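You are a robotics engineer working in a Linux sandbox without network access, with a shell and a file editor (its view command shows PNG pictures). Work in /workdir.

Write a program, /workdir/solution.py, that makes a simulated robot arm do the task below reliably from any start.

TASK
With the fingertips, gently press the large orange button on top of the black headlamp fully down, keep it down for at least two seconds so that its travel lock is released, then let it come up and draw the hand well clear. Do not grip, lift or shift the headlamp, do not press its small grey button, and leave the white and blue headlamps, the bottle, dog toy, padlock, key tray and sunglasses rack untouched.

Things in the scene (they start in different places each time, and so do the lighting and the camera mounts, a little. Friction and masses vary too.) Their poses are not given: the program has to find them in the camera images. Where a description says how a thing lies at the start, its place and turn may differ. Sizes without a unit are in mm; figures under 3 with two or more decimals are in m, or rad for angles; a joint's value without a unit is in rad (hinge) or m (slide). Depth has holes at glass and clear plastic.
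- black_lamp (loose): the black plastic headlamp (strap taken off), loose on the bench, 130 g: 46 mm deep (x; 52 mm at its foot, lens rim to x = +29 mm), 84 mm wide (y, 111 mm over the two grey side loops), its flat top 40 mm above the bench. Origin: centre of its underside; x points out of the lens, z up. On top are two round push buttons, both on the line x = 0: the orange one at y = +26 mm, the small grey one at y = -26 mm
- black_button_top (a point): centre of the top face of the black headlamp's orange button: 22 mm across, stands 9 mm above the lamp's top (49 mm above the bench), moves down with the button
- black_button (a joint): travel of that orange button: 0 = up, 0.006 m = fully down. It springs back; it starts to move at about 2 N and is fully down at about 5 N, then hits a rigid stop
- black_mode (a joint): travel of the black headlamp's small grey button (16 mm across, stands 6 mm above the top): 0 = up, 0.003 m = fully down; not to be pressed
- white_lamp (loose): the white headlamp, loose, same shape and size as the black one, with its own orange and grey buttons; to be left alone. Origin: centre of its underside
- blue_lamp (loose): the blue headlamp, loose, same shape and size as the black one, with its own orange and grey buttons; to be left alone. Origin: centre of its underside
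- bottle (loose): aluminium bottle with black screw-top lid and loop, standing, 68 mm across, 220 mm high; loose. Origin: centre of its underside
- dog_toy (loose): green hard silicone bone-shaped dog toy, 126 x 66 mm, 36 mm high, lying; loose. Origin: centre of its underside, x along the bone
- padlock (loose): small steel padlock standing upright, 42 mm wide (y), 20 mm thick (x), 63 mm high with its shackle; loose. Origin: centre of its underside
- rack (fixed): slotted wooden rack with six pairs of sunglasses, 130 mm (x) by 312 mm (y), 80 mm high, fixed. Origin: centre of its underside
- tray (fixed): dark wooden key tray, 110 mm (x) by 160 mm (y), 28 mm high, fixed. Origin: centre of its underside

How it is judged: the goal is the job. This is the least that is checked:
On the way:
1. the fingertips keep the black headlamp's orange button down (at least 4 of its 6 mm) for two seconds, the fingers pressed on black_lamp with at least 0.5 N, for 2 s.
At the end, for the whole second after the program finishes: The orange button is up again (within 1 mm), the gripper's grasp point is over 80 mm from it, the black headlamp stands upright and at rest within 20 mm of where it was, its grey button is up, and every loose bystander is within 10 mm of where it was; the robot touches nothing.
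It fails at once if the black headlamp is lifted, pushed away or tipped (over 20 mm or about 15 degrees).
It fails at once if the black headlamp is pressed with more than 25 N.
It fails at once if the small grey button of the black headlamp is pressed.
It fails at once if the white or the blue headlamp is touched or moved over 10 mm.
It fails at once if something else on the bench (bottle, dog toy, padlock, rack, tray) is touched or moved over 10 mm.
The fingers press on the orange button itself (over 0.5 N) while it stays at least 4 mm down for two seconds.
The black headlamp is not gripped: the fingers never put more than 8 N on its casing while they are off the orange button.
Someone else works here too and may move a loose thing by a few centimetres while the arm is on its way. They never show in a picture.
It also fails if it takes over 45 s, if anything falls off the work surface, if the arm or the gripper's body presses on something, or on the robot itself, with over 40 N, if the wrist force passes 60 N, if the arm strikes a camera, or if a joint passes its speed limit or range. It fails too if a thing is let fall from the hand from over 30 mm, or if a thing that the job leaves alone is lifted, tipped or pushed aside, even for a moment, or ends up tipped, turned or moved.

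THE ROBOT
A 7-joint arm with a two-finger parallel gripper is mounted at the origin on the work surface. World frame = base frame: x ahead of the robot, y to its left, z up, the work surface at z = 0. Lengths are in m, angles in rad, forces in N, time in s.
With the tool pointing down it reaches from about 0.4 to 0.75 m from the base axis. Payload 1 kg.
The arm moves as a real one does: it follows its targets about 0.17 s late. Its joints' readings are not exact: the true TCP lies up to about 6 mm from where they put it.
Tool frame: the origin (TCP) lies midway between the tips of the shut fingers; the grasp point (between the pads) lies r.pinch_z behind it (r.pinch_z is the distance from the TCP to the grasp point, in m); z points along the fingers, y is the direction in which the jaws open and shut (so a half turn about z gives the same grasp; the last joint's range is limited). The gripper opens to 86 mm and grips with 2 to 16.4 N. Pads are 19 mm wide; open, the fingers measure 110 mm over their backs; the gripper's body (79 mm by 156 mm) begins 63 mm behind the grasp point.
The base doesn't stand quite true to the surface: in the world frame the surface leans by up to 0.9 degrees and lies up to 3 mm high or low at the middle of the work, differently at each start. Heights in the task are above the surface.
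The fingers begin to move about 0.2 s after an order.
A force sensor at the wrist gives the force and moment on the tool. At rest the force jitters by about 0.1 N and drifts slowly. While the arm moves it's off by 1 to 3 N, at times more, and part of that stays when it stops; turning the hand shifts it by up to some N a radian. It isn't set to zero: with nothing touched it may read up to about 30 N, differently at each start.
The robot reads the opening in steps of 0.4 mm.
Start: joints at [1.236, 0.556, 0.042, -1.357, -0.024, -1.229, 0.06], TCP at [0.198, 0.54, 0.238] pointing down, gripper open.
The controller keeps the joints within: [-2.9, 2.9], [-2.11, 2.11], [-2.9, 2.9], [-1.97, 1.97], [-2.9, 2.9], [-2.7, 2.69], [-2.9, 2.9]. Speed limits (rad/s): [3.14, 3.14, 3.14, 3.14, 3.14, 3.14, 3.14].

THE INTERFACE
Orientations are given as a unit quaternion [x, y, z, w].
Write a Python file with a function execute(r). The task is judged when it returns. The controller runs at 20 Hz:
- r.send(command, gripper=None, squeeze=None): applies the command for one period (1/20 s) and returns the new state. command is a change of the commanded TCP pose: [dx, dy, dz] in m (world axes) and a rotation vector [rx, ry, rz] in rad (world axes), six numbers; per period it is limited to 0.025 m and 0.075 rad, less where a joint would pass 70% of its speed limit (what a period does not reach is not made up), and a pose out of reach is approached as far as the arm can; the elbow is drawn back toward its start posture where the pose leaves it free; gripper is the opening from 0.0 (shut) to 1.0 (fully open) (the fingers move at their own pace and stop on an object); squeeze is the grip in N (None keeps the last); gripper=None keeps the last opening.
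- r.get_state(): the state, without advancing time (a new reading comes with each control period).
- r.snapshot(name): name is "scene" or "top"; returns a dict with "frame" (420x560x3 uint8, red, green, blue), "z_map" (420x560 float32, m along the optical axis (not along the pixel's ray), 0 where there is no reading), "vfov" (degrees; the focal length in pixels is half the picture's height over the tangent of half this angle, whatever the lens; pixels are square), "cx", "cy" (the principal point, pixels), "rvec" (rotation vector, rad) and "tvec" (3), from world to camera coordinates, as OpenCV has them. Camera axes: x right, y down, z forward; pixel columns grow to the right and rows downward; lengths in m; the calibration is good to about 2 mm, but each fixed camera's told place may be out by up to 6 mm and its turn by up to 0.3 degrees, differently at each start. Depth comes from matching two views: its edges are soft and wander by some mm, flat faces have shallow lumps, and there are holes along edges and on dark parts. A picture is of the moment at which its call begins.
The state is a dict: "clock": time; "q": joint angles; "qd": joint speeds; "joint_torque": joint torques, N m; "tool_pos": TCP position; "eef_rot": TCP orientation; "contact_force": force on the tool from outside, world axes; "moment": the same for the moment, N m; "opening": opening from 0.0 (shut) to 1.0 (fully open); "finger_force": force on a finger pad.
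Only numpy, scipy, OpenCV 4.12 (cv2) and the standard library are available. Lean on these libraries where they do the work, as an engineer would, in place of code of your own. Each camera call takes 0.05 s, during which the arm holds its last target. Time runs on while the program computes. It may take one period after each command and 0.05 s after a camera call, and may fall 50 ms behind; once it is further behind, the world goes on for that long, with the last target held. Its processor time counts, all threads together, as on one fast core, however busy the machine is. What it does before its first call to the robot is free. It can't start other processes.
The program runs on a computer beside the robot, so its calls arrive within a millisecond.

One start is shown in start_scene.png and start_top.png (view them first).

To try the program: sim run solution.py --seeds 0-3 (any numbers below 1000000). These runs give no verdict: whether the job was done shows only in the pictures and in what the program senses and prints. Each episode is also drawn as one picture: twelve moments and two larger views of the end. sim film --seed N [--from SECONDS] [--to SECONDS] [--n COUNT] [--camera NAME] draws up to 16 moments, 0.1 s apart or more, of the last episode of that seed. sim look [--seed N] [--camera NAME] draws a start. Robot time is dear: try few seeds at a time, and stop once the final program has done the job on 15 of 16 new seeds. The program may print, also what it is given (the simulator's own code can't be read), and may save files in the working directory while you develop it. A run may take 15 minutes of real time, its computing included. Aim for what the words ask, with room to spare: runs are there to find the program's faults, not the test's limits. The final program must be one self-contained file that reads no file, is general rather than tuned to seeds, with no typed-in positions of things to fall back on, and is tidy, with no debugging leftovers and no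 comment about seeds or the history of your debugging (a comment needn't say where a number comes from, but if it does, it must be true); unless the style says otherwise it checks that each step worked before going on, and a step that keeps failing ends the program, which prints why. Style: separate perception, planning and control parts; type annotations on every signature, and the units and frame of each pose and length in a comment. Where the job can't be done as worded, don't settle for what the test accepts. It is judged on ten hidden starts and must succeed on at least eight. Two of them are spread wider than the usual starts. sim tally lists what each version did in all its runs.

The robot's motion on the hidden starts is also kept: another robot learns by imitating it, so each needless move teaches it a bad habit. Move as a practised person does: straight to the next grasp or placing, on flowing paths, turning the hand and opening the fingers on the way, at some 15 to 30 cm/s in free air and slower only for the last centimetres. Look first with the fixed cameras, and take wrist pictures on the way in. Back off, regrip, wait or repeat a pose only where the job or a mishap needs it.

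View /workdir/start_scene.png

View /workdir/start_top.png

```bash
cd /workdir; ls -la; sim --help; sim run --help; sim look --help; sim film --help; python -V
```

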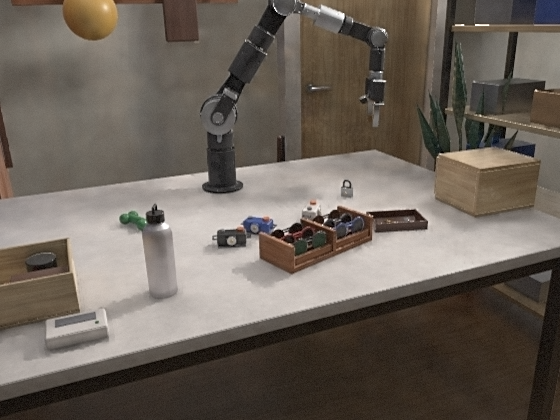

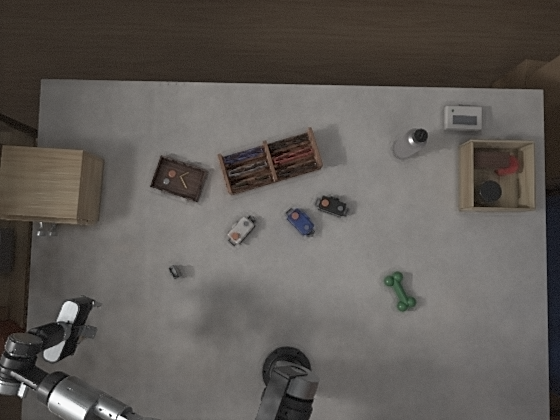

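```text
total 640
drwxr-xr-x  3 agent agent   4096 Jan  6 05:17 .
drwxr-xr-x 23 root  root    4096 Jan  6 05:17 ..
drwxr-xr-x  2 agent agent   4096 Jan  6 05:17 pics
-rw-r--r--  1 agent agent 333090 Jan  1  1970 start_scene.png
-rw-r--r--  1 agent agent 306358 Jan  1  1970 start_top.png
usage: sim [-h] {run,look,film,tally} ...

positional arguments:
  {run,look,film,tally}

options:
  -h, --help            show this help message and exit
usage: sim run [-h] [--seeds SEEDS] [--film] program

positional arguments:
  program

options:
  -h, --help     show this help message and exit
  --seeds SEEDS
  --film
usage: sim look [-h] [--seed SEED] [--camera CAMERA]

options:
  -h, --help       show this help message and exit
  --seed SEED
  --camera CAMERA
usage: sim film [-h] [--seed SEED] [--from START] [--to STOP] [--n N]
                [--camera CAMERA]

options:
  -h, --help       show this help message and exit
  --seed SEED
  --from START
  --to STOP
  --n N
  --camera CAMERA
Python 3.13.15
```

```bash
cd /workdir; mkdir -p data; cat > grab.py <<'E'
import pickle,time,os
def execute(r):
    d={'s':r.get_state(),'pinch':r.pinch_z}
    for n in('top','scene'): d[n]=r.snapshot(n)
    d['top2']=r.snapshot('top')
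    k=len(os.listdir('data'))
    pickle.dump(d,open(f'data/g{k}_{time.time_ns()%100000}.pkl','wb'))
    print(d['s'],r.pinch_z,[a for a in dir(r) if a[0]!='_'])
    for n in('top','scene'): print({k:v for k,v in d[n].items() if k not in('frame','z_map')})
E
sim run grab.py --seeds 0-7; ls data pics
```

```text
seed 0: ran (1.45 s)
  peaks (forces smoothed over 0.04 s; joint_speed as a share of its limit): {'wrist_N': 0.91, 'joint_speed': 0.01}
  printed:
    {'clock': 0.0, 'q': array([ 1.23560293,  0.56665759,  0.04383634, -1.358283  , -0.02136328,
           -1.22930467,  0.06033041]), 'qd': array([-4.51584095e-03,  9.82820680e-03,  4.66085402e-05, -4.85274696e-03,
            1.82510297e-03,  5.25891610e-03,  3.03834731e-04]), 'joint_torque': array([ -0.17318304, -30.14061745,  -1.79906488,  12.34445369,
            -0.63435293,  -0.12524631,   0.06306802]), 'tool_pos': array([0.19638658, 0.53933421, 0.23161096]), 'eef_rot': array([ 0.81972208,  0.57272679, -0.00583071,  0.00239736]), 'contact_force': array([  6.24950497,  12.06010296, -20.20376912]), 'moment': array([ 0.30779755, -0.37967942, -0.1328732 ]), 'finger_force': 0.0, 'opening': 0.9988543371522095} 0.0115 ['Unreachable', 'get_state', 'pinch_z', 'send', 'snapshot']
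    {'vfov': 50.60464959667316, 'cx': 283.2474388062877, 'cy': 207.774267561741, 'rvec': array([ 2.17747408, -2.1940352 ,  0.06253011]), 'tvec': array([0.03323624, 0.52247822, 1.43250962])}
    {'vfov': 44.010608551309055, 'cx': 279.6376620262546, 'cy': 209.1239393736404, 'rvec': array([ 1.67398259,  1.12635421, -0.75734372]), 'tvec': array([-0.2378295 , -0.10835859,  2.00603852])}
seed 1: ran (1.45 s)
  peaks (forces smoothed over 0.04 s; joint_speed as a share of its limit): {'wrist_N': 0.11, 'joint_speed': 0.0}
  printed:
    {'clock': 0.0, 'q': array([ 1.2358753 ,  0.5558827 ,  0.04366894, -1.35716127, -0.02150733,
           -1.22932682,  0.06029353]), 'qd': array([-0.0079159 , -0.00050732, -0.00196185,  0.00308089, -0.00247341,
            0.00161009,  0.00116602]), 'joint_torque': array([-4.42787438e-01, -3.98797987e+01, -1.74782322e+00,  1.26703512e+01,
           -5.96666940e-01,  1.51913604e-02,  6.21438481e-02]), 'tool_pos': array([0.19667141, 0.54026745, 0.23818462]), 'eef_rot': array([ 0.81967831,  0.57282242, -0.00096286, -0.00100734]), 'contact_force': array([  1.8093634 , -11.46262945,  -5.20888105]), 'moment': array([-0.1274089 ,  0.03571226, -0.1353047 ]), 'finger_force': 0.0, 'opening': 0.9988543371522095} 0.0115 ['Unreachable', 'get_state', 'pinch_z', 'send', 'snapshot']
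    {'vfov': 50.60464959667316, 'cx': 283.2474388062877, 'cy': 207.774267561741, 'rvec': array([ 2.16823948, -2.21258094,  0.06392822]), 'tvec': array([0.05551025, 0.51735655, 1.45423553])}
    {'vfov': 44.010608551309055, 'cx': 279.6376620262546, 'cy': 209.1239393736404, 'rvec': array([ 1.66270854,  1.09311781, -0.76796721]), 'tvec': array([-0.25067849, -0.10445393,  2.00230214])}
seed 2: ran (1.45 s)
  peaks (forces smoothed over 0.04 s; joint_speed as a share of its limit): {'wrist_N': 0.14, 'joint_speed': 0.0}
  printed:
    {'clock': 0.0, 'q': array([ 1.23551277,  0.55588515,  0.04357616, -1.35714178, -0.02164137,
           -1.22919922,  0.06030543]), 'qd': array([-4.23189726e-03,  4.52853070e-05, -1.51478334e-03, -6.35922782e-05,
           -1.36818397e-03,  9.82984768e-04,  6.18653950e-04]), 'joint_torque': array([-1.57425707e-02, -4.03798960e+01, -1.78271252e+00,  1.25001650e+01,
           -6.16781374e-01, -3.49343735e-02, -1.06880512e-02]), 'tool_pos': array([0.19696132, 0.54020923, 0.23820038]), 'eef_rot': array([ 0.81979552,  0.57265488, -0.00085236, -0.00098313]), 'contact_force': array([ -0.46682524,  -4.39643792, -17.32911564]), 'moment': array([ 0.14908375,  0.24034138, -0.06598557]), 'finger_force': 0.0, 'opening': 0.9988543371522095} 0.0115 ['Unreachable', 'get_state', 'pinch_z', 'send', 'snapshot']
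    {'vfov': 50.60464959667316, 'cx': 283.2474388062877, 'cy': 207.774267561741, 'rvec': array([ 2.2060228 , -2.17326214,  0.08978901]), 'tvec': array([0.02228079, 0.52592298, 1.45254168])}
    {'vfov': 44.010608551309055, 'cx': 279.6376620262546, 'cy': 209.1239393736404, 'rvec': array([ 1.68454565,  1.11940137, -0.78311036]), 'tvec': array([-0.22451135, -0.12081573,  2.0172749 ])}
seed 3: ran (1.45 s)
  peaks (forces smoothed over 0.04 s; joint_speed as a share of its limit): {'wrist_N': 0.22, 'joint_speed': 0.0}
  printed:
    {'clock': 0.0, 'q': array([ 1.23511781,  0.55587875,  0.04337954, -1.36538866, -0.02172526,
           -1.22916282,  0.06031081]), 'qd': array([-3.07077620e-03,  4.73381655e-04, -1.96555494e-03, -9.70528541e-04,
           -1.65115243e-03, -2.93051355e-03, -9.03546044e-05]), 'joint_torque': array([ 3.85431257e-01, -4.02798349e+01, -1.63780125e+00,  8.87720360e+00,
           -5.92963116e-01, -6.26612947e-03,  7.67072111e-02]), 'tool_pos': array([0.19619364, 0.53673624, 0.23549711]), 'eef_rot': array([ 0.81989171,  0.57250218, -0.00403067,  0.00161218]), 'contact_force': array([ 5.6819105 , -0.03446319,  0.50792849]), 'moment': array([ 0.00127136, -0.07794689, -0.04280546]), 'finger_force': 0.0, 'opening': 0.9988543371522095} 0.0115 ['Unreachable', 'get_state', 'pinch_z', 'send', 'snapshot']
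    {'vfov': 50.60464959667316, 'cx': 283.2474388062877, 'cy': 207.774267561741, 'rvec': array([ 2.2113133 , -2.16052278,  0.0521328 ]), 'tvec': array([0.04241558, 0.50225708, 1.45669108])}
    {'vfov': 44.010608551309055, 'cx': 279.6376620262546, 'cy': 209.1239393736404, 'rvec': array([ 1.69139705,  1.13304443, -0.76027155]), 'tvec': array([-0.22480698, -0.13818385,  2.01736803])}
seed 4: ran (1.45 s)
  peaks (forces smoothed over 0.04 s; joint_speed as a share of its limit): {'wrist_N': 0.12, 'joint_speed': 0.0}
  printed:
    {'clock': 0.0, 'q': array([ 1.23577661,  0.55588412,  0.04362662, -1.35712937, -0.02153601,
           -1.2293453 ,  0.06027026]), 'qd': array([-0.00681179, -0.00138294, -0.00429846,  0.00148913, -0.0021326 ,
           -0.00018133,  0.00016924]), 'joint_torque': array([-3.14568835e-01, -3.99855815e+01, -1.79472404e+00,  1.26034150e+01,
           -6.64852902e-01,  8.50379268e-02, -2.75839126e-02]), 'tool_pos': array([0.19675466, 0.54024286, 0.23819789]), 'eef_rot': array([ 0.81970767,  0.57278047, -0.00094308, -0.00099144]), 'contact_force': array([-14.12782115,  -1.17105479,  -4.27952819]), 'moment': array([ 0.01957879,  0.43721155, -0.15519584]), 'finger_force': 0.0, 'opening': 0.9988543371522095} 0.0115 ['Unreachable', 'get_state', 'pinch_z', 'send', 'snapshot']
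    {'vfov': 50.60464959667316, 'cx': 283.2474388062877, 'cy': 207.774267561741, 'rvec': array([ 2.19554137, -2.17011424,  0.06153646]), 'tvec': array([0.04279043, 0.52468925, 1.456858  ])}
    {'vfov': 44.010608551309055, 'cx': 279.6376620262546, 'cy': 209.1239393736404, 'rvec': array([ 1.67066023,  1.10518789, -0.79525393]), 'tvec': array([-0.24142154, -0.08152659,  2.01520671])}
seed 5: ran (1.45 s)
  peaks (forces smoothed over 0.04 s; joint_speed as a share of its limit): {'wrist_N': 0.14, 'joint_speed': 0.0}
  printed:
    {'clock': 0.0, 'q': array([ 1.23558058,  0.55586399,  0.04361082, -1.35717502, -0.02158475,
           -1.22923757,  0.06026404]), 'qd': array([-0.00652127, -0.00192076, -0.00272849,  0.00201473, -0.00228773,
           -0.0044192 , -0.00079692]), 'joint_torque': array([ -0.12965665, -40.48848305,  -1.75168735,  12.39875621,
            -0.66641568,  -0.12514926,   0.09097345]), 'tool_pos': array([0.19688537, 0.54021122, 0.23819724]), 'eef_rot': array([ 0.81976098,  0.57270423, -0.00089388, -0.00099548]), 'contact_force': array([  2.77994313, -14.19244129,  -2.76775365]), 'moment': array([-0.83744646, -0.27783184,  0.59471272]), 'finger_force': 0.0, 'opening': 0.9988543371522095} 0.0115 ['Unreachable', 'get_state', 'pinch_z', 'send', 'snapshot']
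    {'vfov': 50.60464959667316, 'cx': 283.2474388062877, 'cy': 207.774267561741, 'rvec': array([ 2.17410474, -2.20954264,  0.06746881]), 'tvec': array([0.04067456, 0.50931746, 1.44404936])}
    {'vfov': 44.010608551309055, 'cx': 279.6376620262546, 'cy': 209.1239393736404, 'rvec': array([ 1.65176719,  1.12928697, -0.7471272 ]), 'tvec': array([-0.2344273 , -0.10913188,  2.00991112])}
seed 6: ran (1.45 s)
  peaks (forces smoothed over 0.04 s; joint_speed as a share of its limit): {'wrist_N': 0.92, 'joint_speed': 0.01}
  printed:
    {'clock': 0.0, 'q': array([ 1.23587903,  0.5665608 ,  0.04389371, -1.35828706, -0.0213057 ,
           -1.22930305,  0.06029742]), 'qd': array([-0.00380546,  0.00956038,  0.00011605, -0.00457549,  0.00123427,
            0.00274133, -0.00016331]), 'joint_torque': array([-3.27431745e-01, -2.98317074e+01, -1.81168533e+00,  1.24091532e+01,
           -7.09672418e-01, -1.04796195e-03,  1.41373263e-02]), 'tool_pos': array([0.19619644, 0.53941011, 0.2316596 ]), 'eef_rot': array([ 0.81962536,  0.57286556, -0.00581795,  0.00233692]), 'contact_force': array([-6.31540458, 16.03357426,  1.78884244]), 'moment': array([0.41578685, 0.15184598, 0.10749801]), 'finger_force': 0.0, 'opening': 0.9988543371522095} 0.0115 ['Unreachable', 'get_state', 'pinch_z', 'send', 'snapshot']
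    {'vfov': 50.60464959667316, 'cx': 283.2474388062877, 'cy': 207.774267561741, 'rvec': array([ 2.21493174, -2.18686279,  0.0444379 ]), 'tvec': array([0.01862337, 0.52494705, 1.45796487])}
    {'vfov': 44.010608551309055, 'cx': 279.6376620262546, 'cy': 209.1239393736404, 'rvec': array([ 1.67394394,  1.10957249, -0.76785114]), 'tvec': array([-0.24458847, -0.10434066,  2.00777036])}
seed 7: ran (1.45 s)
  peaks (forces smoothed over 0.04 s; joint_speed as a share of its limit): {'wrist_N': 0.18, 'joint_speed': 0.0}
  printed:
    {'clock': 0.0, 'q': array([ 1.23532746,  0.55588101,  0.04351088, -1.36539372, -0.02167186,
           -1.22913776,  0.06029633]), 'qd': array([-0.00393044, -0.00043782, -0.00115217, -0.00176861, -0.00085344,
            0.0004091 , -0.00086542]), 'joint_torque': array([  0.25583708, -40.48764931,  -1.79505873,   8.98482622,
            -0.64537293,  -0.13420968,   0.06814706]), 'tool_pos': array([0.19600798, 0.53681915, 0.23548471]), 'eef_rot': array([ 0.81980065,  0.5726325 , -0.00405942,  0.00155946]), 'contact_force': array([  3.36664996, -11.26350515,   1.25299923]), 'moment': array([-0.24855177, -0.06902372,  0.02159863]), 'finger_force': 0.0, 'opening': 0.9988543371522095} 0.0115 ['Unreachable', 'get_state', 'pinch_z', 'send', 'snapshot']
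    {'vfov': 50.60464959667316, 'cx': 283.2474388062877, 'cy': 207.774267561741, 'rvec': array([ 2.1988933 , -2.13597901,  0.06284307]), 'tvec': array([0.03747457, 0.5187812 , 1.42762173])}
    {'vfov': 44.010608551309055, 'cx': 279.6376620262546, 'cy': 209.1239393736404, 'rvec': array([ 1.68431331,  1.09092629, -0.77507724]), 'tvec': array([-0.23474997, -0.10457627,  1.99237298])}
8 run
data:
g0_9198.pkl
g1_66235.pkl
g2_98085.pkl
g3_48986.pkl
g4_79288.pkl
g5_97217.pkl
g6_13722.pkl
g7_16.pkl

pics:
```

```bash
cd /workdir; cat > v.py <<'E'
import pickle,glob,cv2,numpy as np
D=[pickle.load(open(f,'rb')) for f in sorted(glob.glob('data/g*.pkl'))]
cv2.imwrite('m_top.png',np.vstack([np.hstack([D[i*3+j]['top']['frame'][...,::-1] if i*3+j<8 else D[0]['top']['frame']*0 for j in range(3)]) for i in range(3)]))
cv2.imwrite('m_scene.png',np.vstack([np.hstack([D[i*3+j]['scene']['frame'][...,::-1] if i*3+j<8 else D[0]['top']['frame']*0 for j in range(3)]) for i in range(3)]))
E
python v.py
```

View /workdir/m_top.png

View /workdir/m_scene.png

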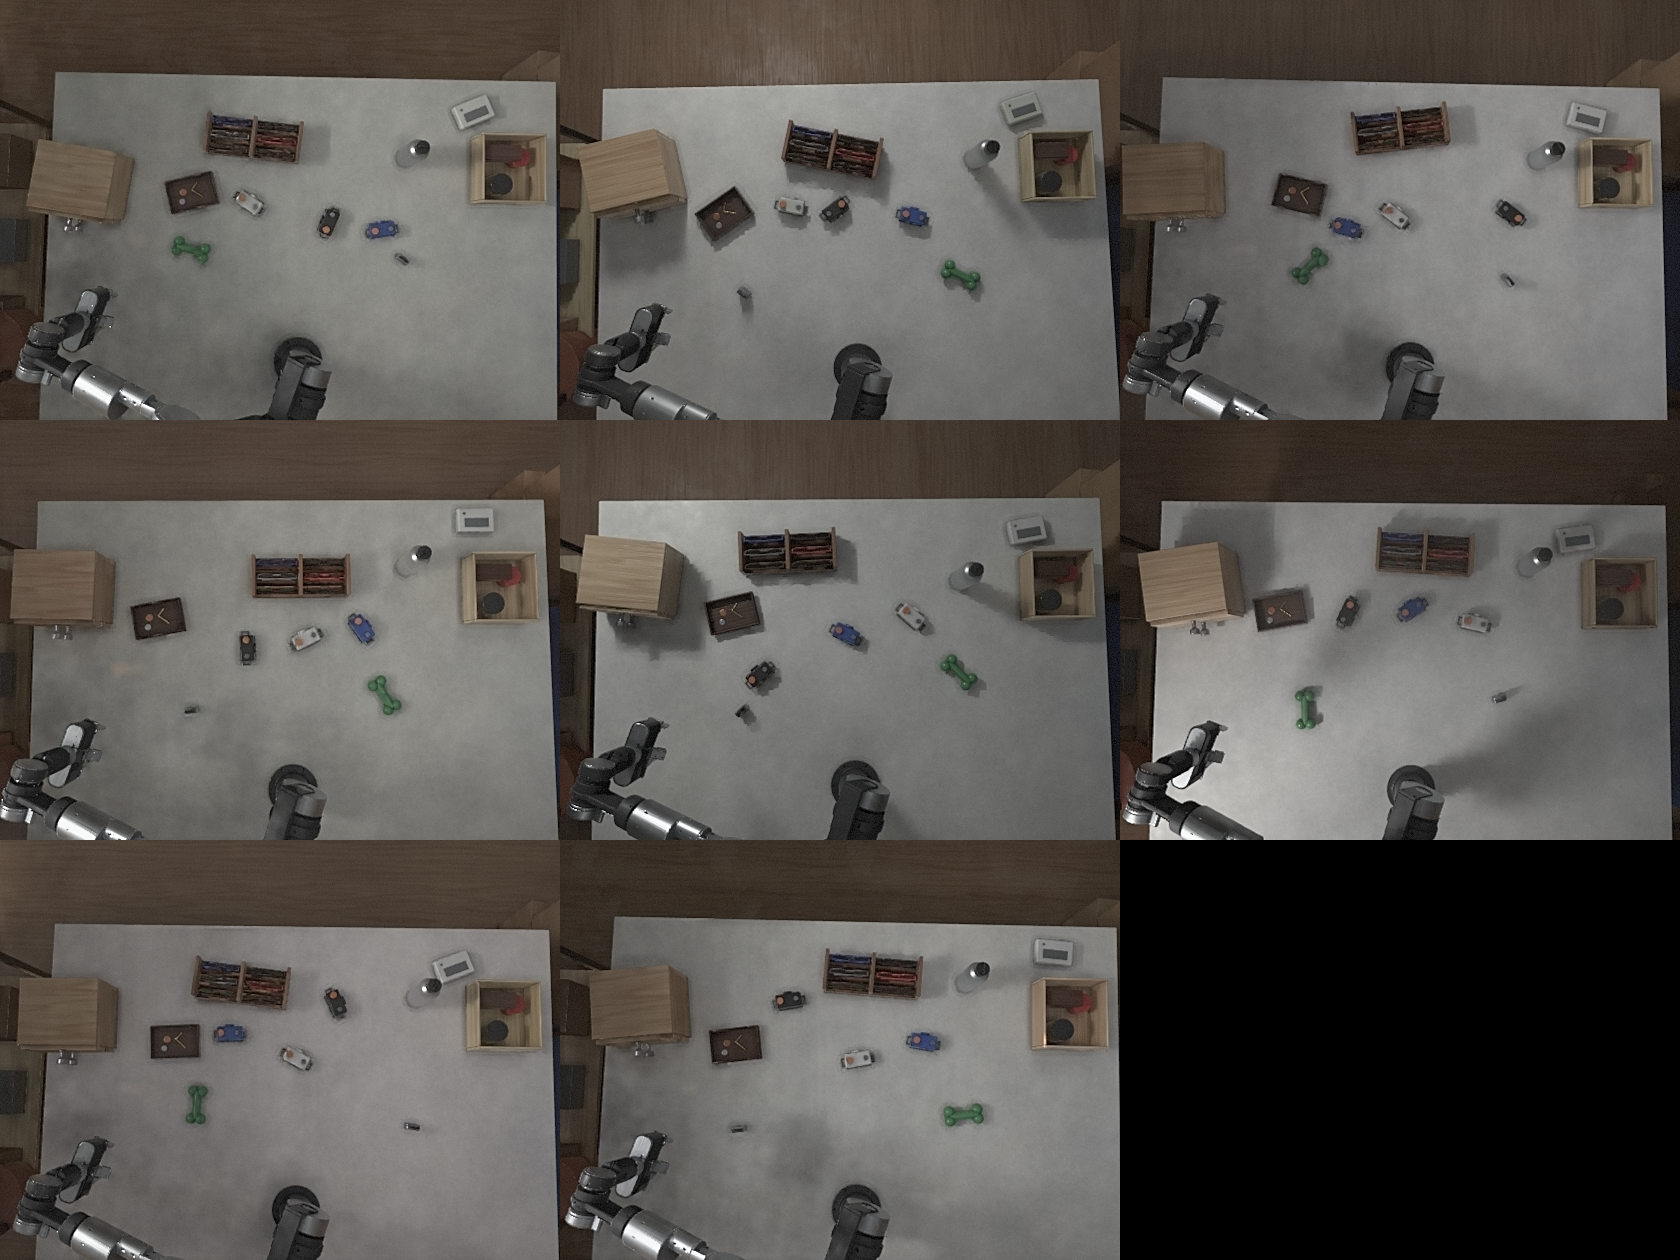

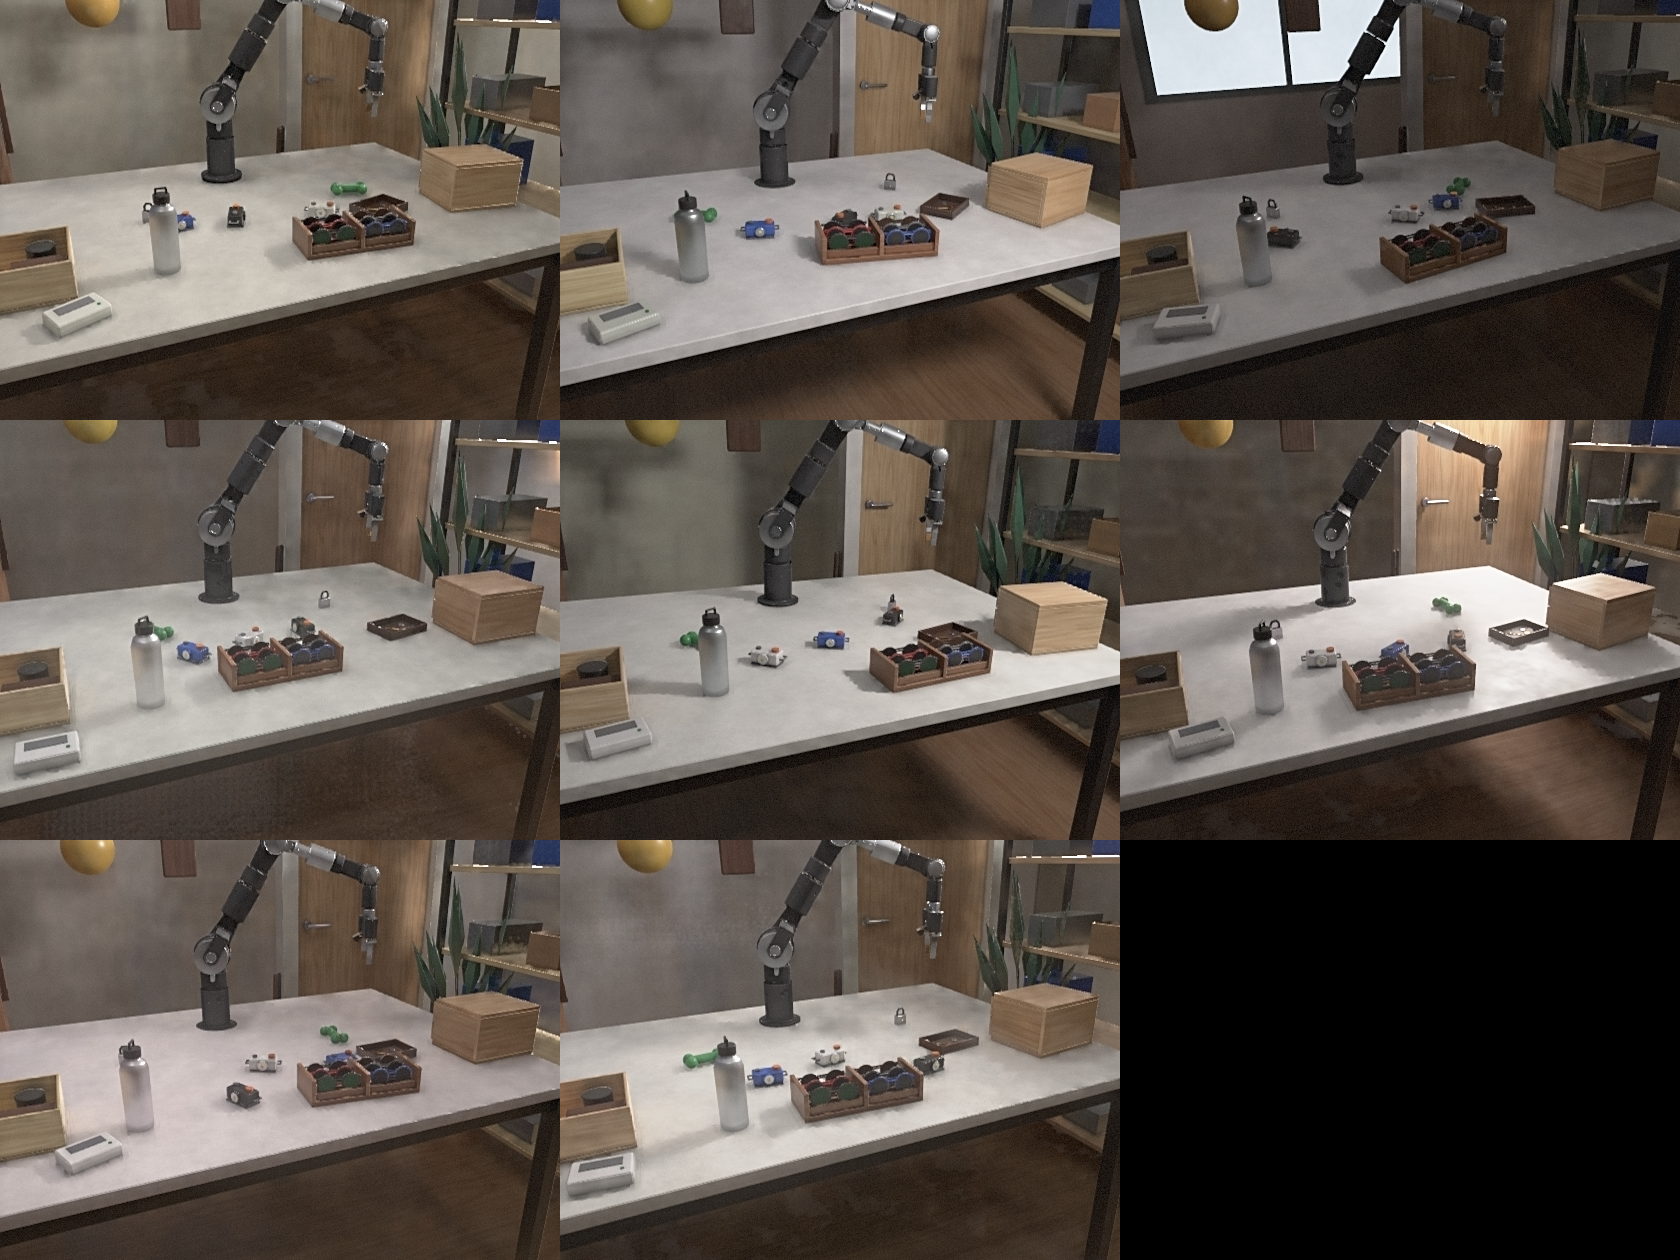

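```bash
cd /workdir; cat > u.py <<'E'
import pickle,glob,cv2,numpy as np
def load(p): return [pickle.load(open(f,'rb')) for f in sorted(glob.glob(p))]
def cam(s):
    f=210/np.tan(np.radians(s['vfov'])/2); R=cv2.Rodrigues(np.array(s['rvec']))[0]; return f,R,np.array(s['tvec'])
def cloud(s):
    f,R,t=cam(s); v,u=np.mgrid[:420,:560]; z=s['z_map']
    P=np.stack([(u-s['cx'])/f*z,(v-s['cy'])/f*z,z],-1); W=(P-t)@R; W[z==0]=np.nan; return W
def proj(s,p):
    f,R,t=cam(s); c=np.asarray(p)@R.T+t; return c[...,:2]/c[...,2:]*f+[s['cx'],s['cy']]
def crop(s,c,h=30,k=6,lo=-.01,hi=.07):
    u,v=int(c[0]),int(c[1]); W=cloud(s)
    im=np.pad(s['frame'][...,::-1],((h,h),(h,h),(0,0)))[v:v+2*h,u:u+2*h]; z=np.pad(W[...,2],h)[v:v+2*h,u:u+2*h]
    zi=cv2.applyColorMap(np.uint8(np.clip(np.nan_to_num((z-lo)/(hi-lo)),0,1)*255),cv2.COLORMAP_JET); zi[np.isnan(z)]=0
    return cv2.resize(np.vstack([im,zi]),None,fx=k,fy=k,interpolation=cv2.INTER_NEAREST)
E
cat > v.py <<'E'
from u import *
D=load('data/g*.pkl')
for d in D:
  for n in('top','scene'):
    f,R,t=cam(d[n]); print(n,f,-R.T@t)
  W=cloud(d['top']); m=(W[...,0]>.2)&(W[...,0]<.85)&(abs(W[...,1])<.6)&(abs(W[...,2])<.015)
  P=W[m]; A=np.c_[P[:,0]-.5,P[:,1],np.ones(len(P))]; c=np.linalg.lstsq(A,P[:,2])[0]; print(c,np.std(A@c-P[:,2]))
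  W=cloud(d['scene']); m=(W[...,0]>.2)&(W[...,0]<.85)&(abs(W[...,1])<.6)&(abs(W[...,2])<.02)
  P=W[m]; A=np.c_[P[:,0]-.5,P[:,1],np.ones(len(P))]; c=np.linalg.lstsq(A,P[:,2])[0]; print(c,np.std(A@c-P[:,2]))
C=[(328,222),(275,209),(390,212),(247,228),(200,254),(228,191),(335,162),(229,160)]
cv2.imwrite('a.png',np.vstack([np.hstack([crop(D[i]['top'],C[i],25,8) for i in r]) for r in (range(4),range(4,8))]))
cv2.imwrite('b.png',np.hstack([crop(D[i][n],proj(D[i][n],D[i]['s']['tool_pos']+[0,0,.05]),45,5,.2,.45) for i in (0,3) for n in('top','scene')]))
E
python v.py
```

View /workdir/a.png

View /workdir/b.png

```text
top 444.2117836278592 [0.41468908 0.0365551  1.48415189]
scene 519.6297319970529 [ 1.86121517 -0.52905651  0.62879571]
[ 0.01321192  0.00180194 -0.00399536] 0.004461830511204831
[ 0.01406067  0.0055005  -0.00828062] 0.006434478140334896
top 444.2117836278592 [0.43077227 0.04403408 1.48257763]
scene 519.6297319970529 [ 1.86191248 -0.53803108  0.57163682]
[-0.01208123  0.00437037 -0.00213573] 0.004513608084569566
[-0.0091381   0.00360136 -0.00163838] 0.005779030674912247
top 444.2117836278592 [0.41986259 0.04429954 1.48617688]
scene 519.6297319970529 [ 1.86961755 -0.5172928   0.60937523]
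[0.00634133 0.0103228  0.00306563] 0.003925624018454056
[0.00624009 0.01407056 0.00043294] 0.005102681295329602
top 444.2117836278592 [0.43024237 0.02002697 1.46310026]
scene 519.6297319970529 [ 1.85209188 -0.5223245   0.62404148]
[-3.61628921e-05  6.96709501e-03  8.60233045e-03] 0.0033441284227270127
[-0.00551478  0.01072079  0.01152336] 0.002940494395943112
top 444.2117836278592 [0.42271844 0.03568125 1.47186046]
scene 519.6297319970529 [ 1.85842255 -0.53713323  0.60362417]
[ 5.73339554e-05  1.21776098e-02 -5.53865351e-04] 0.004210500728438772
[ 0.00080768  0.01134261 -0.00102015] 0.005599311155912833
top 444.2117836278592 [0.46526101 0.02480813 1.47800357]
scene 519.6297319970529 [ 1.86014021 -0.52449094  0.60550803]
[-0.00784106 -0.0010655   0.00773524] 0.003536205019176855
[-0.0047544   0.00372334  0.00285613] 0.004938392747199955
top 444.2117836278592 [0.42651956 0.03364755 1.48879615]
scene 519.6297319970529 [ 1.87340512 -0.49967848  0.60552761]
[-0.00944301 -0.00243648  0.00190723] 0.004153196380358321
[-0.00949382 -0.00123035  0.00763582] 0.0037662059179336526
top 444.2117836278592 [0.39885325 0.0155339  1.46605487]
scene 519.6297319970529 [ 1.84202195 -0.54145911  0.59107614]
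[ 0.01076007  0.01070452 -0.0036037 ] 0.004284751574873626
[0.00388976 0.01283368 0.00440423] 0.004315982823536398
```

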